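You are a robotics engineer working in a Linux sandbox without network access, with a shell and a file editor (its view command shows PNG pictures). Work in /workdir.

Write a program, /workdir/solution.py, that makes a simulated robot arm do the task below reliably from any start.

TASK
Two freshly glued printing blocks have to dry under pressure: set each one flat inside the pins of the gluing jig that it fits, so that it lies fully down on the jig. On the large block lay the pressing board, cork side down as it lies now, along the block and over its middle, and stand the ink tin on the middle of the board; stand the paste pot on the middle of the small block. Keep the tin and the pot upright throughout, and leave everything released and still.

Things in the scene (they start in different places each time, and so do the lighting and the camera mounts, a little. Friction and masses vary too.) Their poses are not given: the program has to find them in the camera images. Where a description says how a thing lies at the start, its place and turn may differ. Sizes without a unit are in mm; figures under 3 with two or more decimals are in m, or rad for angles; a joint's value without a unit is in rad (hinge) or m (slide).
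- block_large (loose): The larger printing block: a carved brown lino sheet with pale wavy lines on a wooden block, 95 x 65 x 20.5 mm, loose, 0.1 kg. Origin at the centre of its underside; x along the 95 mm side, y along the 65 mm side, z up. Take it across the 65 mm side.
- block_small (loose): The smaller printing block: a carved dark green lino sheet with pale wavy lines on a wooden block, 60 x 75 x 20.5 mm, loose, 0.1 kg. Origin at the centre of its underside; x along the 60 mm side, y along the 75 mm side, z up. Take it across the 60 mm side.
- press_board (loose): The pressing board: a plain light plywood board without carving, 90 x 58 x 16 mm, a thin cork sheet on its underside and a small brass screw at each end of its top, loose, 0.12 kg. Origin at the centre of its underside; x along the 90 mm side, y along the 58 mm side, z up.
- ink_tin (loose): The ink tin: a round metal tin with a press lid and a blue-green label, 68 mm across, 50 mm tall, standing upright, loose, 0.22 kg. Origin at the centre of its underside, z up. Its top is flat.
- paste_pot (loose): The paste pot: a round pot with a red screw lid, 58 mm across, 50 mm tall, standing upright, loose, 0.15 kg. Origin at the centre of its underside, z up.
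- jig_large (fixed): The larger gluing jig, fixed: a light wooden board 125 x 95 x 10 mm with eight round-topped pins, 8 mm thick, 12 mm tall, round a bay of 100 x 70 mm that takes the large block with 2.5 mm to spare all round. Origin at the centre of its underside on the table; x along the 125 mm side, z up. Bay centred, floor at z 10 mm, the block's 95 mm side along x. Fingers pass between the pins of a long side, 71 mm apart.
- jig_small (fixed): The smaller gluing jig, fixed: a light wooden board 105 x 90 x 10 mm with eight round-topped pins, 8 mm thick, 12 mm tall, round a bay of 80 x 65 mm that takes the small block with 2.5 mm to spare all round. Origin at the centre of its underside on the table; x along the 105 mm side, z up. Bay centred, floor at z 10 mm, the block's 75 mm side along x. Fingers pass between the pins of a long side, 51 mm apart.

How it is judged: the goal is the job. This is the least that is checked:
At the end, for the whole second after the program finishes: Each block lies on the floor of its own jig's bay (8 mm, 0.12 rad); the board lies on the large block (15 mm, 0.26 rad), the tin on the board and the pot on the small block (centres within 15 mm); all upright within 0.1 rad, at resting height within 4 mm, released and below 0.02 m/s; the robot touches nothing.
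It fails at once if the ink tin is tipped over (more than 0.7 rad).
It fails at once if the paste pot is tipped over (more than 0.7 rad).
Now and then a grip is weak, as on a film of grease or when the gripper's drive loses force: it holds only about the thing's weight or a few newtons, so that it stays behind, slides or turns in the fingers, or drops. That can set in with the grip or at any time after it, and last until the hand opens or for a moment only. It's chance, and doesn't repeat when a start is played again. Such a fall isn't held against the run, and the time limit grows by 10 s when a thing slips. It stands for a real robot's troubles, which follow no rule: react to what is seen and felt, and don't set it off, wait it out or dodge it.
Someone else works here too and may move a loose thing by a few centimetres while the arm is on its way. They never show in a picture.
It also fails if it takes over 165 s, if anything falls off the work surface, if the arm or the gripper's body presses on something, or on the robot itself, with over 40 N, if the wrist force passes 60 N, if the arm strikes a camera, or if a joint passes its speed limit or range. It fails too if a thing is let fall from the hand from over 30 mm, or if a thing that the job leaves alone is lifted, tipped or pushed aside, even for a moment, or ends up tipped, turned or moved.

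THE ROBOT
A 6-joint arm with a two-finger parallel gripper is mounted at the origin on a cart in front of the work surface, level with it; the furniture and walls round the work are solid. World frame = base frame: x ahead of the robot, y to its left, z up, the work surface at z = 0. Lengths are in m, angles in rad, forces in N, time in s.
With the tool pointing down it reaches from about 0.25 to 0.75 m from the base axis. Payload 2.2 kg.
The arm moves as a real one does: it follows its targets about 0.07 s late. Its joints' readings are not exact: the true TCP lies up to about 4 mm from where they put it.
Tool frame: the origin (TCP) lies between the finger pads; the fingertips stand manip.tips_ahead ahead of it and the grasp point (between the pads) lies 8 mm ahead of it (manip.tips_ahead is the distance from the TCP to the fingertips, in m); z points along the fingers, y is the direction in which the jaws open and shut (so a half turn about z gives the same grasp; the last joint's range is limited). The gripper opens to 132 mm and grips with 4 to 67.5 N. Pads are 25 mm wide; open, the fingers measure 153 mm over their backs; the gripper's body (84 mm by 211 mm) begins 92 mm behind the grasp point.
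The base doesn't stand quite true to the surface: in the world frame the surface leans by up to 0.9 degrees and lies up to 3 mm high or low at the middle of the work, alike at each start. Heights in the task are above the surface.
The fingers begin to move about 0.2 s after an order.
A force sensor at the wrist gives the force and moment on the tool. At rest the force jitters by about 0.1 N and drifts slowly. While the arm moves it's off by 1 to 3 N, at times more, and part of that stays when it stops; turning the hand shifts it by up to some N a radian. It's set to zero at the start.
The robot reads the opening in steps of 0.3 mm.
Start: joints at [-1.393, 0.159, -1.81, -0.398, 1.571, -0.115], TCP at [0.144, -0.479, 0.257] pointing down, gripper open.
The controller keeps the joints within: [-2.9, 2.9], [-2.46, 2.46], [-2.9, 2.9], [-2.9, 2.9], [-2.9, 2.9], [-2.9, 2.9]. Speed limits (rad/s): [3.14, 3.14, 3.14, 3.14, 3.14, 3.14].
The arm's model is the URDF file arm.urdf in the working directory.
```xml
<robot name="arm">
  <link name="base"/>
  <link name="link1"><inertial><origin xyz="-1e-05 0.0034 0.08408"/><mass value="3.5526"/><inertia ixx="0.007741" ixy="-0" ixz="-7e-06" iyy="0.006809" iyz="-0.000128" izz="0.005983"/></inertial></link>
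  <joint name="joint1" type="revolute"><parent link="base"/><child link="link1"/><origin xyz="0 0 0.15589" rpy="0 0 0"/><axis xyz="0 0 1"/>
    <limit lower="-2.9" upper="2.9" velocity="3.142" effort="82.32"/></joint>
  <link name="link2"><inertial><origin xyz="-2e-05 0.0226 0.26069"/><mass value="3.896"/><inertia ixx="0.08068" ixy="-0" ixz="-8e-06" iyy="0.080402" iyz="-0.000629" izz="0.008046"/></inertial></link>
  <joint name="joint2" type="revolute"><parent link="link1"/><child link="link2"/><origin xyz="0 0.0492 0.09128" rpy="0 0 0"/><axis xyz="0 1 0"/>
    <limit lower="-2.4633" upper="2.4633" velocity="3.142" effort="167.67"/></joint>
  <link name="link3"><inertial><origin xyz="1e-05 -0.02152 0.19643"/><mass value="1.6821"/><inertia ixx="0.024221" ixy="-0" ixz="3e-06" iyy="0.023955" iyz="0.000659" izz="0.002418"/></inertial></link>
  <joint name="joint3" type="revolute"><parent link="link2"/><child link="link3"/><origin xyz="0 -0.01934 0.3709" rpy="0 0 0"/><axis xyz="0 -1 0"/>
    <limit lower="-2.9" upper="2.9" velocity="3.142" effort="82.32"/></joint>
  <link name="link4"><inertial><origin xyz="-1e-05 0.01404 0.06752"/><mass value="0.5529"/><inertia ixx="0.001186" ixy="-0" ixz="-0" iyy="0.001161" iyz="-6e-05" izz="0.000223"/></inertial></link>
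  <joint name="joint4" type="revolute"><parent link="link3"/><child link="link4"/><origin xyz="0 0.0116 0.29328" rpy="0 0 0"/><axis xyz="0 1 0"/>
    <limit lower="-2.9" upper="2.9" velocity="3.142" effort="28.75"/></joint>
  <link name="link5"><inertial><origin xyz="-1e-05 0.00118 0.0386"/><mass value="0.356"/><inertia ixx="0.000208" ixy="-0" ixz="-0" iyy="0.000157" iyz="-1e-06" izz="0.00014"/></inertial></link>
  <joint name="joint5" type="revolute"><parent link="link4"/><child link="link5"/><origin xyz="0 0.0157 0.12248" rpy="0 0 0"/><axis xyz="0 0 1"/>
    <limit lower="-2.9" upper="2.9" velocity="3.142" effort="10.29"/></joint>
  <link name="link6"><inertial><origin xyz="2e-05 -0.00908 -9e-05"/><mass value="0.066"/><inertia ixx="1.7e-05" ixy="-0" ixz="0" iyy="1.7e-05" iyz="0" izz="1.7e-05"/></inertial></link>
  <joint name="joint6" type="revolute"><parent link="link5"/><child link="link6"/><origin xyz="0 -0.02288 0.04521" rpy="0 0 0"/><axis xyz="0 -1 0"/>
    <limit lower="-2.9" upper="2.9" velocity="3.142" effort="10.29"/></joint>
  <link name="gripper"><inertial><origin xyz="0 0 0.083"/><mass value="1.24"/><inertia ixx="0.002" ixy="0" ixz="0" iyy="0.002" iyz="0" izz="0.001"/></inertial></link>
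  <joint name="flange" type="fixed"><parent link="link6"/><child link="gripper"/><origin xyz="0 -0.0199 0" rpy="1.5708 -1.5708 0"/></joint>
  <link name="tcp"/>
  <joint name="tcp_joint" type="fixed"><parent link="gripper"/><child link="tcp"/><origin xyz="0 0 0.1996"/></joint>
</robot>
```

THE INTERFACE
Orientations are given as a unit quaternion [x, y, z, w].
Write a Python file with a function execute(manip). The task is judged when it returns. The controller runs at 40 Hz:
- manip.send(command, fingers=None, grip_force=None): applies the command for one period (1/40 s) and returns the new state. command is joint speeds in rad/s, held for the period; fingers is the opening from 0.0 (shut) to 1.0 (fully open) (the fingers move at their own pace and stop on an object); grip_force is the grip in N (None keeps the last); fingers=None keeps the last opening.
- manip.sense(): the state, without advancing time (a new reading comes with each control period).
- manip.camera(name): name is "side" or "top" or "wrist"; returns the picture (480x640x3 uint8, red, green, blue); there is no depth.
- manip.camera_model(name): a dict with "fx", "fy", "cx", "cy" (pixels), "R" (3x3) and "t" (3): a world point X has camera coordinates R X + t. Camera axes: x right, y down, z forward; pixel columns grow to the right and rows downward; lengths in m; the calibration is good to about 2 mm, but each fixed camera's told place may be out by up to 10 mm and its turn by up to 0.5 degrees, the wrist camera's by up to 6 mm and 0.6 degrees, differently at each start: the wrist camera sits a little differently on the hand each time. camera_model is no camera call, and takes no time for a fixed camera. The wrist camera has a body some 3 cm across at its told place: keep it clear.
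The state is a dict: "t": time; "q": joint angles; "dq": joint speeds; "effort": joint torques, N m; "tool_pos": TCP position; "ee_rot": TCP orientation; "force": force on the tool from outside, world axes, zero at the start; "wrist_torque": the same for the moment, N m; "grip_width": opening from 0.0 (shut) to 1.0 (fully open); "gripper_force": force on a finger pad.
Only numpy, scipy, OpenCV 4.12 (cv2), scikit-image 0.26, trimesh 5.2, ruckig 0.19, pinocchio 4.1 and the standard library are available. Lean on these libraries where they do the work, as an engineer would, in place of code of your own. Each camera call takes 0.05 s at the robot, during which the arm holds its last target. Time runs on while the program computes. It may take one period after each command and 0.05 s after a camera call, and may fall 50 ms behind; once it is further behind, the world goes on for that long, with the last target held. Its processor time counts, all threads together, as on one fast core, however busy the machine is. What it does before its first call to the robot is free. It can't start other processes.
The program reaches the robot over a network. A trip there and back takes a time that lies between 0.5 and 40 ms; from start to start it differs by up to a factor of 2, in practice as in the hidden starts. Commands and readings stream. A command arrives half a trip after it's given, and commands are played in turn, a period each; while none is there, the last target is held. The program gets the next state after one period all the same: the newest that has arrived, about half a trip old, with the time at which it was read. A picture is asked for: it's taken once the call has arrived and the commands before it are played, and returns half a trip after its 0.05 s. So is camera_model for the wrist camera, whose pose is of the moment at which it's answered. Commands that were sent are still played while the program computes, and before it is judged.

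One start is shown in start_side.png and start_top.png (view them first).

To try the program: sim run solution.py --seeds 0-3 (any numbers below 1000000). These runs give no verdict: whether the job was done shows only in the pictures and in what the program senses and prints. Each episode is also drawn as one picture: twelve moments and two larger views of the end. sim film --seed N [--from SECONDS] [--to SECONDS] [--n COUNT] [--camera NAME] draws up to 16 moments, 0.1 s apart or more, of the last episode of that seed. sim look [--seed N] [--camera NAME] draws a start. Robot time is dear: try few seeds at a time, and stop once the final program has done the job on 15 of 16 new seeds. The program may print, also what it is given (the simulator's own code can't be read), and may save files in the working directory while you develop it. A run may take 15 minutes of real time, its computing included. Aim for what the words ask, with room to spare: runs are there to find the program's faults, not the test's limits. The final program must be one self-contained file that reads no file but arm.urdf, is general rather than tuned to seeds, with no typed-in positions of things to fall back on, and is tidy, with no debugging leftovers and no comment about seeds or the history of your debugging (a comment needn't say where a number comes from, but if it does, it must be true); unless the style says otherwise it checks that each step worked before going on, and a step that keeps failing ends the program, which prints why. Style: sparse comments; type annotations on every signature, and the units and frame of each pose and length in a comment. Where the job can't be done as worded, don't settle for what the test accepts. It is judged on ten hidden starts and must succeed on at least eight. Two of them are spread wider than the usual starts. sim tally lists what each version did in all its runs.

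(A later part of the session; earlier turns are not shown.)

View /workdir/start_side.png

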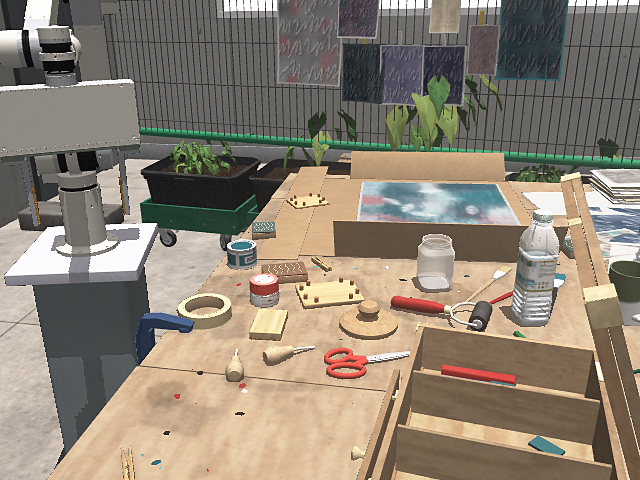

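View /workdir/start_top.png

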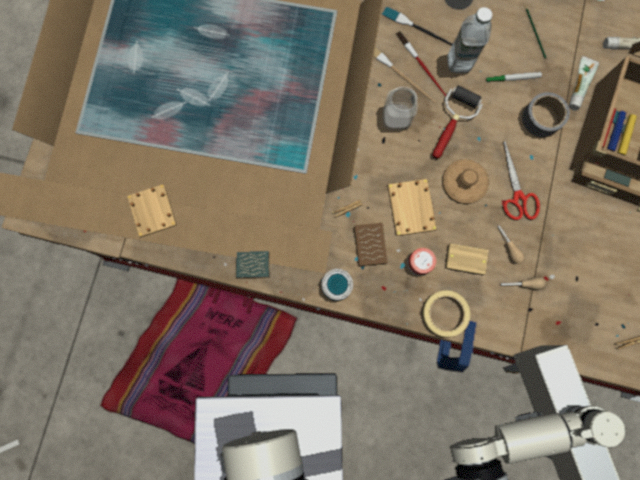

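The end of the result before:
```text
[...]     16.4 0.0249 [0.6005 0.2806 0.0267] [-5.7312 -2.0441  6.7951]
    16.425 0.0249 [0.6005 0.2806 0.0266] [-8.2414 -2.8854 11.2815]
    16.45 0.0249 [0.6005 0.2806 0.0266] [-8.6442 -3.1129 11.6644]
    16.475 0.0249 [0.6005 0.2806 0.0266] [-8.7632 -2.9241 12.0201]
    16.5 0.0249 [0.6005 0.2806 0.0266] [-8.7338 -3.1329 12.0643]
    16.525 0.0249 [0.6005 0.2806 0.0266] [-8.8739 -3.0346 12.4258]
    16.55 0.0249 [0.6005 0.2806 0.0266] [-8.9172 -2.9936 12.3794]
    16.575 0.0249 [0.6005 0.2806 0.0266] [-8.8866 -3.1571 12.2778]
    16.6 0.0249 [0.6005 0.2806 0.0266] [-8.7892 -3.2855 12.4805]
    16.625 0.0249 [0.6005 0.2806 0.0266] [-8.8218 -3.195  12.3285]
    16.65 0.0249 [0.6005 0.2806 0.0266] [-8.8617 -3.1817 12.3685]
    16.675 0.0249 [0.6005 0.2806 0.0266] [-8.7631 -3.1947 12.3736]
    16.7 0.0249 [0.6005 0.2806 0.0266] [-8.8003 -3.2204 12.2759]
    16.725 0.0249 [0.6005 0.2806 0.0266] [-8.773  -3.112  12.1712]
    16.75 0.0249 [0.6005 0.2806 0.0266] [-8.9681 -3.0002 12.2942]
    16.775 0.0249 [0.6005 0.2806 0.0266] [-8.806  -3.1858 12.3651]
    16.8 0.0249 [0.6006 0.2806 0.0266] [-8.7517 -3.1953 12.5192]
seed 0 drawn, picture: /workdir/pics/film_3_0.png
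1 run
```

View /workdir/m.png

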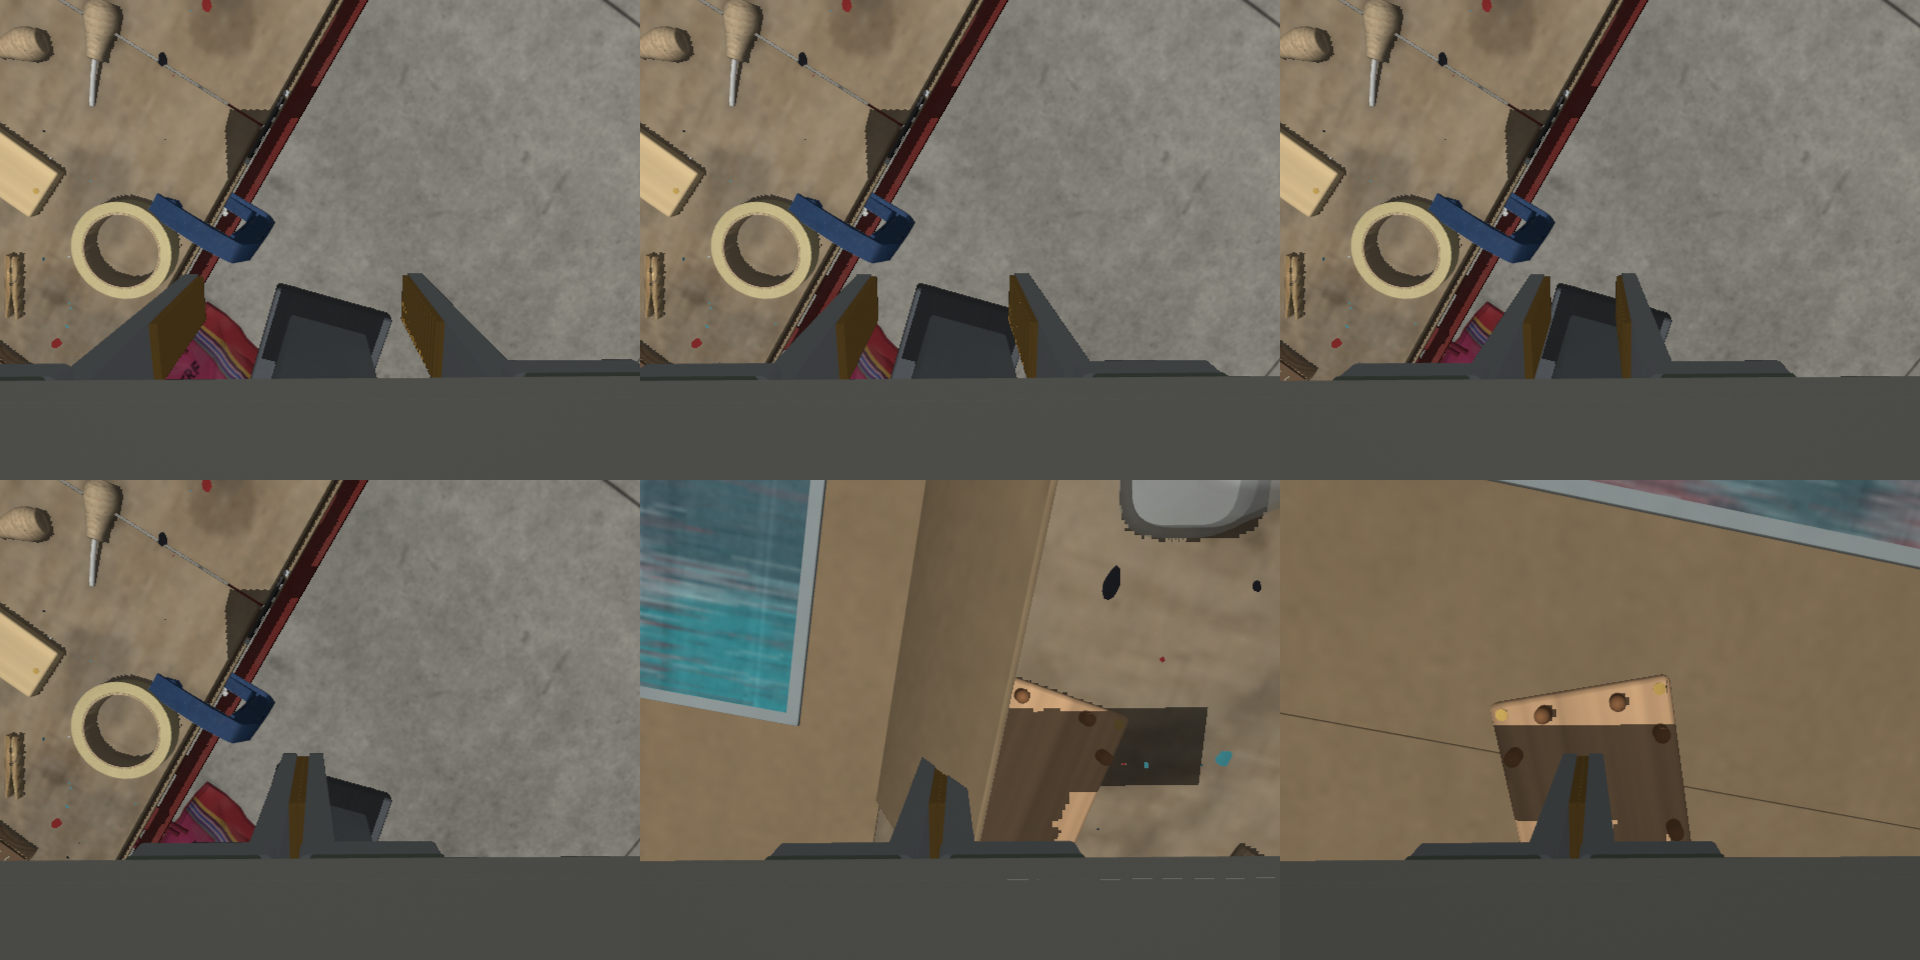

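```bash
cd /workdir; mkdir -p top wr; time (for s in $(seq 0 47); do f=$(sim look --seed $s --camera top | cut -d' ' -f2); cp $f top/$s.png; done); for s in $(seq 0 11); do f=$(sim look --seed $s --camera wrist | cut -d' ' -f2); cp $f wr/$s.png; done
python -c "
import cv2,numpy as np
I=[cv2.imread(f'top/{i}.png')[120:340,90:570] for i in range(8,48)]
cv2.imwrite('m.png',np.vstack([np.hstack(I[i:i+4]) for i in range(0,40,4)]))
I=[cv2.imread(f'wr/{i}.png')[180:420] for i in range(12)]
cv2.imwrite('m2.png',np.vstack([np.hstack(I[i:i+3]) for i in range(0,12,3)]))"
```

View /workdir/m.png

View /workdir/m2.png

```text

real	3m13.204s
user	0m1.802s
sys	0m0.733s
```

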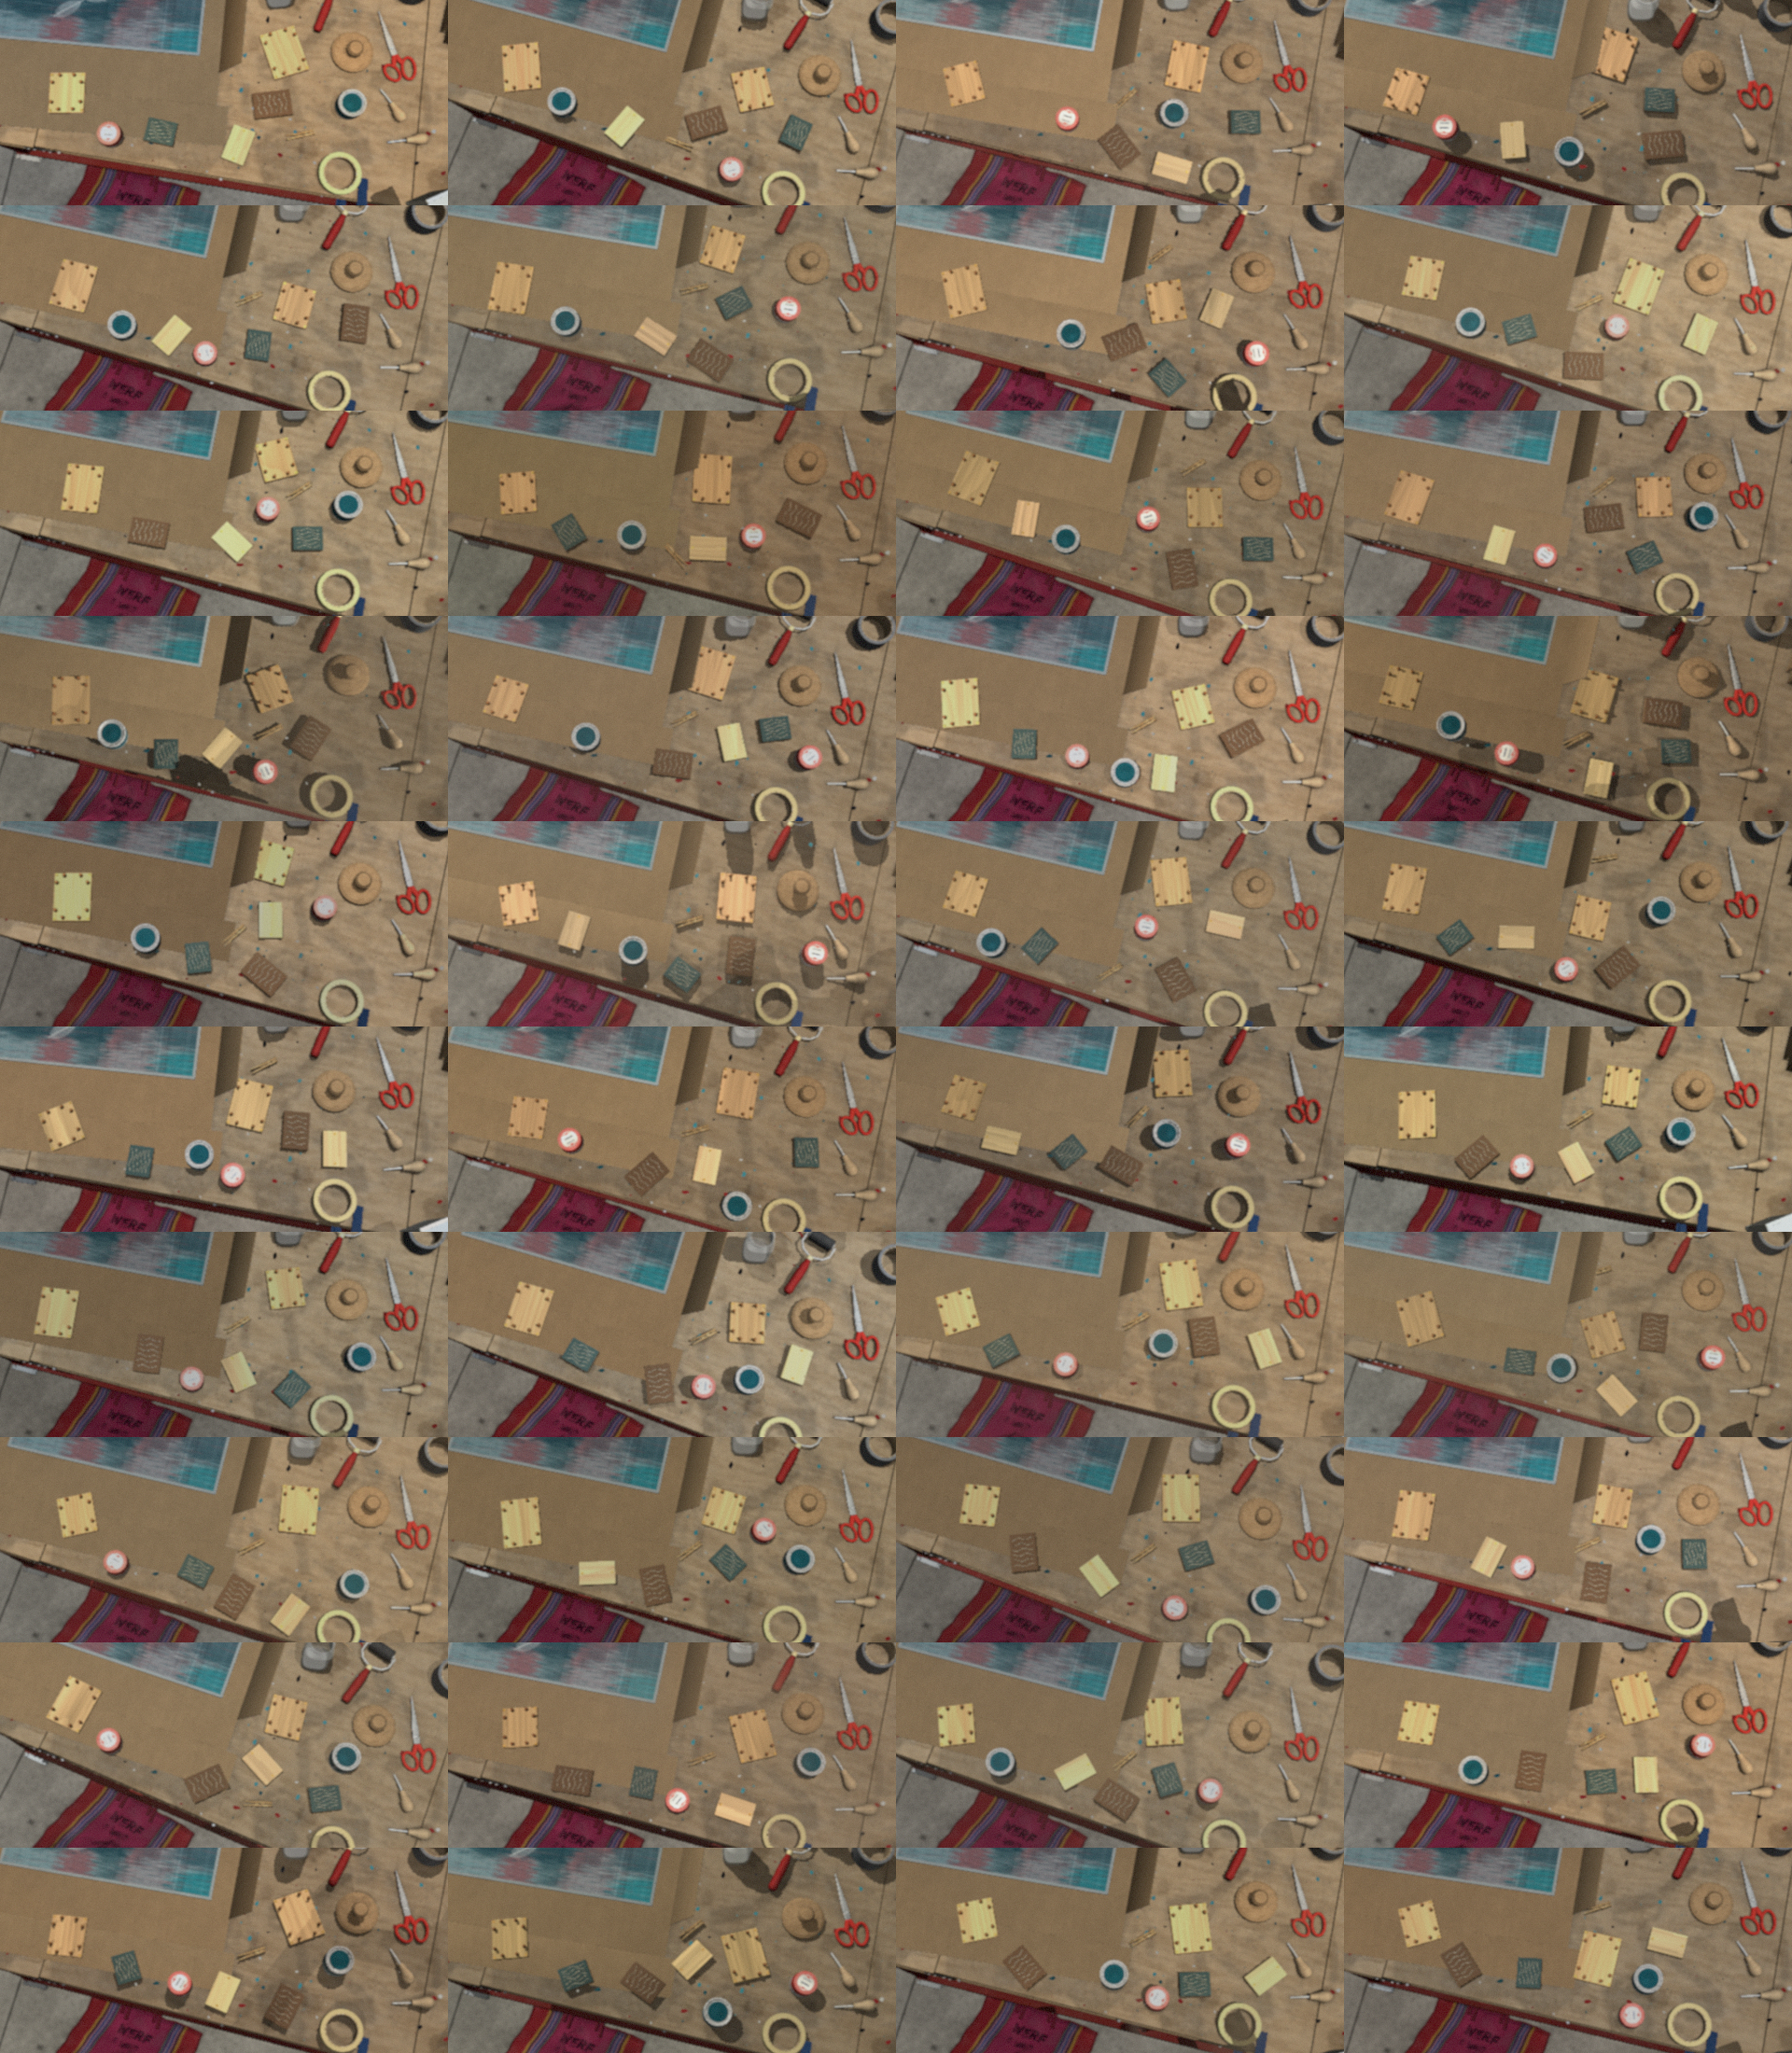

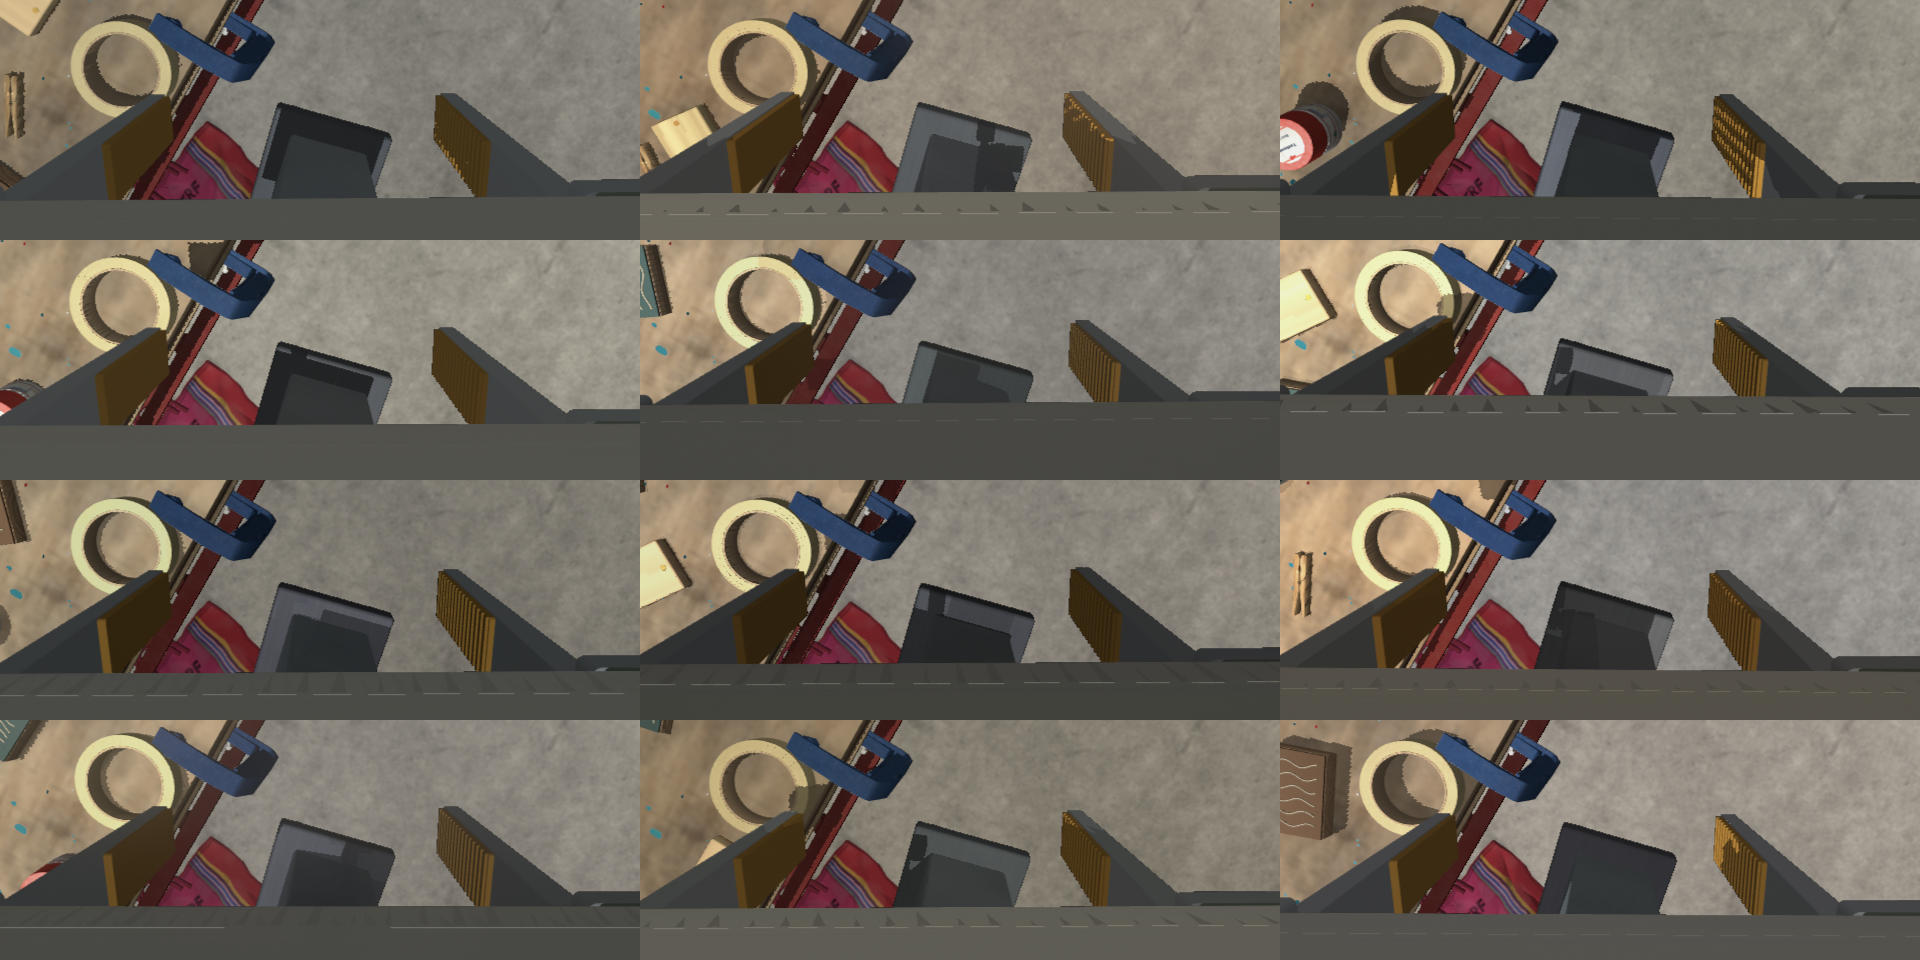

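```bash
cd /workdir; cat > v1.txt <<'E'
"""Seat two printing blocks in their gluing jigs and weigh them down.

Units are m, rad, s and N throughout. A pose is a 4x4 matrix in the world (base)
frame unless its comment says otherwise. A thing's frame has its origin at the
centre of its underside, z up, x along its longer side; it is gripped along y.
"""

from __future__ import annotations

from collections.abc import Callable, Iterator
from dataclasses import dataclass, replace
from functools import cache
from typing import Any

import cv2
import numpy as np
import pinocchio as pin
from numpy.typing import ArrayLike, NDArray
from ruckig import InputParameter, Ruckig, Trajectory
from scipy.ndimage import gaussian_filter1d
from scipy.optimize import least_squares
from scipy.spatial import Delaunay
from scipy.spatial.transform import Rotation

Array = NDArray[np.floating]

cv2.setNumThreads(1)


@dataclass(frozen=True)
class Thing:
    name: str
    length: float  # m, along its x
    width: float  # m, along its y
    height: float  # m
    look: str  # the picture cue that tells it from the others
    pins: tuple[tuple[float, float], ...] = ()  # m, own frame, first quadrant

    @property
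    def round(self) -> bool:
        return self.length == self.width

    @property
    def radius(self) -> float:
        """Radius (m) of the circle round its footprint."""
        return self.width / 2 if self.round else float(np.hypot(self.length, self.width)) / 2


BLOCK_LARGE = Thing("large block", 0.095, 0.065, 0.0205, "carved")
BLOCK_SMALL = Thing("small block", 0.075, 0.060, 0.0205, "green")
BOARD = Thing("pressing board", 0.090, 0.058, 0.016, "pale")
TIN = Thing("ink tin", 0.068, 0.068, 0.050, "teal")
POT = Thing("paste pot", 0.058, 0.058, 0.050, "red")
JIG_LARGE = Thing("large jig", 0.125, 0.095, 0.010, "pins", ((0.054, 0.021), (0.0395, 0.039)))
JIG_SMALL = Thing("small jig", 0.105, 0.090, 0.010, "pins", ((0.044, 0.0185), (0.0295, 0.0365)))
JIGS = (JIG_LARGE, JIG_SMALL)
SUPPORT = {BLOCK_LARGE: JIG_LARGE, BLOCK_SMALL: JIG_SMALL, BOARD: BLOCK_LARGE, TIN: BOARD, POT: BLOCK_SMALL}

PIN_RADIUS, PIN_HEIGHT = 0.004, 0.012  # m
TIN_DISC, POT_LABEL = 0.0245, 0.020  # m, radii of the discs on the two lids
REACH = (0.25, 0.78)  # m from the base axis
HAND_ROW = 335  # px; the gripper's body may hide the wrist picture below this row


class Failure(Exception):
    """A step did not work."""


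# ---------------------------------------------------------------- geometry


def planar(x: float, y: float, z: float, yaw: float = 0.0) -> Array:
    """Upright pose at (x, y, z) m, turned by yaw rad."""
    return offset([x, y, z, 0.0, 0.0, yaw])


def offset(delta: ArrayLike) -> Array:
    """Pose from a shift (m) and a rotation vector (rad)."""
    delta = np.asarray(delta, float)
    return pin.SE3(pin.exp3(delta[3:]), delta[:3]).homogeneous


def yaw_of(pose: Array) -> float:
    return float(np.arctan2(pose[1, 0], pose[0, 0]))


def wrap(angle: float, period: float = np.pi) -> float:
    return (angle + period / 2) % period - period / 2


def apply(pose: Array, points: Array) -> Array:
    return points @ pose[:3, :3].T + pose[:3, 3]


# ---------------------------------------------------------------- vision


@dataclass(frozen=True)
class View:
    image: Array  # RGB
    focal: Array  # px
    centre: Array  # px
    pose: Array  # the camera's
    rows: int  # px; rows from the top that show the scene
    hand: Array | None = None  # pose of the TCP, for a wrist picture

    def project(self, points: Array) -> Array:
        """Pixels of world points (m)."""
        local = (points - self.pose[:3, 3]) @ self.pose[:3, :3]
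        return local[..., :2] / local[..., 2:] * self.focal + self.centre

    def shows(self, pixels: Array, margin: float = 0.0) -> NDArray[np.bool_]:
        return np.all((pixels >= margin) & (pixels < np.array([self.image.shape[1], self.rows]) - 1 - margin), axis=-1)

    def sample(self, pixels: Array) -> Array:
        return cv2.remap(self.image, pixels.astype(np.float32), None, cv2.INTER_LINEAR, borderMode=cv2.BORDER_REPLICATE)


def make_view(image: NDArray[np.uint8], model: dict[str, Any], rows: int) -> View:
    rotation = np.asarray(model["R"], float).T
    pose = pin.SE3(rotation, -rotation @ np.asarray(model["t"], float)).homogeneous
    return View(image.astype(np.float32) + 4, np.array([model["fx"], model["fy"]]),
                np.array([model["cx"], model["cy"]]), pose, rows)


def pin_places(thing: Thing) -> Array:
    """Pin axes, (x, y) m in the jig's frame."""
    return np.array([(sx * x, sy * y) for x, y in thing.pins for sx in (-1, 1) for sy in (-1, 1)])


def colour_change(change: Array) -> Array:
    """Reweigh relative RGB changes so that hue counts for more than light and shade."""
    grey = change.mean(axis=-1, keepdims=True)
    return (grey + 3.0 * (change - grey)) / np.float32(np.sqrt(3))


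def cue_map(log_rgb: Array, look: str, cell: float) -> Array:
    """How much each cell (of side `cell` m) of a plan view shows a cue, 0 to 1."""
    red = log_rgb[..., 0] - log_rgb[..., 1]
    grey = log_rgb.mean(axis=2)
    if look == "teal":
        return np.clip((-red - 0.15) / 0.4, 0, 1)
    if look == "red":
        return np.clip((red - (log_rgb[..., 1] - log_rgb[..., 2])) / 0.25, 0, 1)
    if look == "green":
        return np.clip((0.08 - red) / 0.15, 0, 1) * np.clip((red + 0.7) / 0.2, 0, 1)
    if look == "pale":
        span = int(0.13 / cell) | 1
        return np.clip((grey - cv2.blur(grey, (span, span))) / 0.25, 0, 1)
    span = int((0.016 if look == "pins" else 0.008) / cell) | 1
    disc = cv2.getStructuringElement(cv2.MORPH_ELLIPSE, (span, span))
    if look == "pins":
        return np.clip(cv2.morphologyEx(grey, cv2.MORPH_BLACKHAT, disc) / 0.35, 0, 1)
    lines = np.clip(cv2.morphologyEx(grey, cv2.MORPH_TOPHAT, disc) / 0.15, 0, 1)
    return np.clip(3 * cv2.blur(lines, (2 * span, 2 * span)) - 0.4, 0, 1) * np.clip((red - 0.1) / 0.08, 0, 1)


@cache
def template(thing: Thing, yaw: float, cell: float) -> Array:
    """Plan-view kernel: the outline's doubled direction (two channels) and the cue."""
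    half = int((thing.radius + 0.012) / cell)
    gx, gy = np.meshgrid(*[np.arange(-half, half + 1) * cell] * 2)
    x, y = np.cos(yaw) * gx + np.sin(yaw) * gy, np.cos(yaw) * gy - np.sin(yaw) * gx
    radius = np.hypot(x, y)
    if thing.round:
        outside, normal = radius - thing.radius, np.arctan2(gy, gx)
    else:
        past_end, past_side = abs(x) - thing.length / 2, abs(y) - thing.width / 2
        outside, normal = np.maximum(past_end, past_side), yaw + np.pi / 2 * (past_side > past_end)
    rim = np.exp(-0.5 * (outside / (0.7 * cell)) ** 2)
    if thing.pins:
        to_pin = np.min([np.hypot(x - px, y - py) for px, py in pin_places(thing)], axis=0)
        has, lacks = to_pin < PIN_RADIUS, (to_pin > 2 * PIN_RADIUS) & (outside < -0.003)
    elif thing is TIN:
        has, lacks = radius < TIN_DISC, (radius > TIN_DISC + 0.002) & (outside < 0.008)
    elif thing is POT:
        has, lacks = (radius > POT_LABEL) & (outside < 0), (radius < POT_LABEL) | (abs(outside - 0.008) < 0.003)
    else:
        has, lacks = outside < -0.003, abs(outside - 0.008) < 0.003
    rim /= rim.sum()
    cue = has / has.sum() - lacks / lacks.sum()
    return np.dstack([rim * np.cos(2 * normal), rim * np.sin(2 * normal), cue]).astype(np.float32)


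def search(view: View, thing: Thing, centre: Array, extent: ArrayLike, cell: float,
           yaws: ArrayLike, count: int = 1) -> list[tuple[float, Array]]:
    """Best (score, pose) matches with the origin within extent (x, y; m) of centre (m)."""
    half = int((thing.radius + 0.012) / cell)
    steps = np.ceil(np.asarray(extent) / cell).astype(int) + half
    xs, ys = (centre[i] + np.arange(-steps[i], steps[i] + 1) * cell for i in (0, 1))
    gx, gy = np.meshgrid(xs, ys)
    pixels = view.project(np.dstack([gx, gy, np.full_like(gx, centre[2] + thing.height)]))
    log_rgb = np.log(view.sample(pixels))
    dx, dy = (colour_change(cv2.Sobel(log_rgb, cv2.CV_32F, i, 1 - i, scale=1 / 8)) for i in (1, 0))
    xx, yy, xy = (dx * dx).sum(2), (dy * dy).sum(2), (dx * dy).sum(2)
    energy = xx + yy + 0.035**2
    features = np.dstack([(xx - yy) / energy, 2 * xy / energy, cue_map(log_rgb, thing.look, cell)])
    features = (features * view.shows(pixels)[..., None]).astype(np.float32)

    yaws = np.zeros(1) if thing.round else np.round(np.asarray(yaws), 2)
    scores = np.array([cv2.matchTemplate(features, template(thing, yaw, cell), cv2.TM_CCORR) for yaw in yaws])
    gx, gy = gx[half:-half, half:-half], gy[half:-half, half:-half]
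    best = np.where((np.hypot(gx, gy) > REACH[0]) & (np.hypot(gx, gy) < REACH[1]), scores.max(axis=0), -1)
    matches = []
    for _ in range(count):
        at = np.unravel_index(best.argmax(), best.shape)
        matches.append((float(best[at]), planar(gx[at], gy[at], centre[2], yaws[scores[:, at[0], at[1]].argmax()])))
        best[np.hypot(gx - gx[at], gy - gy[at]) < 0.04] = -1
    return matches


def survey(view: View, thing: Thing) -> list[tuple[float, Array]]:
    """Likely (score, pose) matches anywhere within reach in front of the robot, best first."""
    middle, depth = (REACH[1] + REACH[0]) / 2, (REACH[1] - REACH[0]) / 2
    return search(view, thing, np.array([middle, 0, 0]), (depth, 0.62), 0.003, np.arange(0, np.pi, np.pi / 24), 3)
E
cat > t1.py <<'E'
import pickle,time,sys
exec(open('v1.txt').read())
m=pickle.load(open('d/p0.pkl','rb'))['top'][1]
out=[]
TH=[*JIGS,*SUPPORT]
for s in range(48):
    im=cv2.imread(f'top/{s}.png');v=make_view(im[...,::-1],m,480);t=time.process_time();L=[]
    for k,th in enumerate(TH):
        r=survey(v,th);L.append('%.2f/%.2f'%(r[0][0],r[1][0]))
        c=np.array([[a*th.length/2,b*th.width/2,th.height] for a,b in((1,1),(1,-1),(-1,-1),(-1,1))])
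        cv2.polylines(im,[v.project(apply(r[0][1],c)).round().astype(int)],True,[(0,0,255),(255,0,255),(0,255,255),(0,255,0),(255,0,0),(255,255,0),(255,255,255)][k])
    print(s,*L,'%.2f'%(time.process_time()-t));out.append(im[130:320,110:510])
cv2.imwrite('m.png',np.vstack([np.hstack(out[i:i+4]) for i in range(0,48,4)]))
E
python t1.py
```

View /workdir/m.png

```text
0 0.98/0.60 1.33/0.69 0.89/0.61 1.84/0.81 1.82/1.02 1.69/0.99 1.78/0.85 7.21
1 1.12/0.68 1.27/0.85 0.93/0.59 1.77/1.11 1.76/1.07 1.71/0.97 1.76/0.88 6.77
2 1.23/0.69 1.23/0.80 0.79/0.62 1.81/1.02 1.78/1.06 1.67/0.99 1.79/0.86 6.76
3 1.02/0.63 1.31/0.69 0.95/0.61 1.69/1.07 1.66/1.01 1.67/1.00 1.77/0.86 6.73
4 0.86/0.64 1.27/0.72 0.76/0.71 1.85/1.01 1.63/1.05 1.67/0.98 1.57/0.89 6.64
5 1.21/0.64 1.17/0.82 0.86/0.62 1.79/0.95 1.66/1.12 1.70/0.99 1.47/0.90 6.67
6 1.06/0.62 1.31/0.75 0.84/0.62 1.80/1.18 1.73/1.07 1.54/1.05 1.47/0.87 6.72
7 1.27/0.69 1.40/0.74 0.92/0.67 1.84/1.09 1.70/1.02 1.75/0.97 1.69/0.88 6.80
8 1.03/0.60 1.22/0.72 0.91/0.62 1.74/0.98 1.54/1.05 1.69/0.97 1.50/0.90 6.77
9 1.20/0.67 1.21/0.82 0.91/0.64 1.78/0.92 1.64/1.18 1.70/0.99 1.71/0.90 6.91
10 1.15/0.70 1.15/0.86 0.85/0.56 1.77/1.04 1.77/1.01 1.63/1.04 1.75/0.85 6.78
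11 0.84/0.65 1.16/0.65 0.85/0.61 1.73/0.84 1.66/1.10 1.72/0.97 1.72/0.89 6.85
12 1.10/0.66 1.12/0.83 0.92/0.62 1.85/0.89 1.64/1.06 1.70/1.02 1.68/0.88 6.77
13 1.32/0.66 1.17/0.77 0.72/0.59 1.74/1.14 1.66/0.97 1.63/0.98 1.78/0.85 6.80
14 1.12/0.67 1.28/0.78 0.87/0.62 1.73/0.84 1.48/1.01 1.69/1.02 1.70/0.87 6.76
15 1.18/0.59 1.22/0.85 0.85/0.63 1.80/1.09 1.43/1.00 1.68/1.01 1.27/0.87 6.79
16 1.16/0.74 1.27/0.84 0.82/0.62 1.85/1.07 1.78/1.11 1.67/0.98 1.59/0.89 6.95
17 1.02/0.65 1.22/0.77 0.83/0.59 1.60/1.07 1.73/1.04 1.60/0.98 1.71/0.86 6.84
18 0.80/0.61 1.07/0.73 0.87/0.61 1.77/0.83 1.74/1.01 1.61/1.02 1.74/0.85 6.70
19 0.89/0.63 1.20/0.75 0.96/0.58 1.80/0.93 1.65/1.00 1.63/1.02 1.74/0.85 6.71
20 0.88/0.76 1.33/0.65 0.64/0.61 1.68/1.08 1.54/1.09 1.68/0.99 1.79/0.87 6.73
21 0.99/0.62 1.04/0.84 0.79/0.56 1.80/1.16 1.71/1.03 1.52/1.05 1.69/0.87 6.83
22 1.17/0.63 1.17/0.82 0.92/0.66 1.82/0.87 1.66/0.98 1.70/1.00 1.56/0.90 6.85
23 0.94/0.62 1.06/0.75 0.95/0.69 1.72/1.07 1.66/1.06 1.68/1.02 1.79/0.90 7.51
24 1.32/0.68 1.12/0.89 0.77/0.68 1.83/1.07 1.46/1.10 1.75/0.96 1.26/0.89 6.85
25 1.26/0.56 1.07/0.87 0.74/0.57 1.68/1.14 1.67/1.06 1.55/1.02 1.71/0.87 6.88
26 1.16/0.57 1.17/0.76 0.85/0.58 1.80/0.95 1.72/0.99 1.67/1.02 1.72/0.88 6.86
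27 1.20/0.64 1.25/0.80 0.86/0.61 1.82/0.99 1.70/1.13 1.63/1.00 1.73/0.85 7.20
28 1.28/0.64 1.22/0.81 0.90/0.73 1.81/1.09 1.78/1.09 1.73/0.99 1.79/0.86 7.09
29 1.01/0.64 1.04/0.73 0.85/0.59 1.78/0.87 1.72/1.01 1.66/1.01 1.74/0.88 7.05
30 1.09/0.60 0.95/0.76 0.75/0.57 1.67/0.98 1.49/1.17 1.66/1.02 1.71/0.85 6.86
31 0.93/0.75 1.35/0.81 0.76/0.62 1.81/0.97 1.63/1.20 1.66/1.01 1.68/0.88 7.14
32 1.23/0.61 1.25/0.78 0.74/0.69 1.79/0.95 1.36/1.06 1.69/0.99 1.55/0.88 7.17
33 1.13/0.74 1.17/0.79 0.80/0.68 1.87/0.95 1.78/1.00 1.70/1.04 1.75/1.04 6.91
34 1.32/0.62 1.18/0.84 0.86/0.65 1.70/1.17 1.68/1.07 1.46/0.99 1.65/0.90 6.79
35 0.99/0.63 1.14/0.68 0.90/0.56 1.72/1.17 1.71/0.94 1.47/1.02 1.75/0.88 6.87
36 1.26/0.60 1.17/0.80 0.85/0.60 1.75/1.18 1.60/1.06 1.60/1.02 1.66/0.89 6.74
37 1.21/0.64 1.03/0.78 0.88/0.66 1.84/0.92 1.55/1.00 1.69/1.00 1.68/0.87 6.77
38 1.20/0.63 1.28/0.71 0.82/0.63 1.82/1.15 1.83/0.96 1.68/0.99 1.74/0.90 6.64
39 1.18/0.61 1.11/0.84 0.94/0.65 1.84/0.93 1.57/1.07 1.70/0.98 1.67/0.88 6.74
40 1.02/0.64 1.35/0.68 0.87/0.57 1.81/1.11 1.58/1.05 1.64/1.00 1.75/0.98 6.78
41 1.13/0.62 0.98/0.74 0.91/0.65 1.59/1.14 1.74/1.09 1.34/0.80 1.75/0.92 7.14
42 0.88/0.68 1.29/0.73 0.76/0.58 1.74/1.12 1.76/1.03 1.66/1.03 1.64/1.01 6.86
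43 1.28/0.66 1.33/0.75 0.98/0.63 1.72/1.03 1.73/1.03 1.72/0.98 1.65/0.90 6.89
44 1.15/0.64 1.16/0.73 0.86/0.63 1.74/1.05 1.80/1.03 1.67/1.00 1.74/0.87 6.93
45 1.26/0.67 1.16/0.78 0.85/0.65 1.74/0.82 1.77/1.05 1.69/1.01 1.75/0.86 6.80
46 1.32/0.62 1.18/0.75 0.75/0.71 1.84/0.87 1.75/1.04 1.73/0.98 1.68/0.90 6.71
47 1.27/0.66 1.29/0.74 0.86/0.69 1.81/1.07 1.73/1.05 1.72/0.96 1.72/0.87 6.82
```

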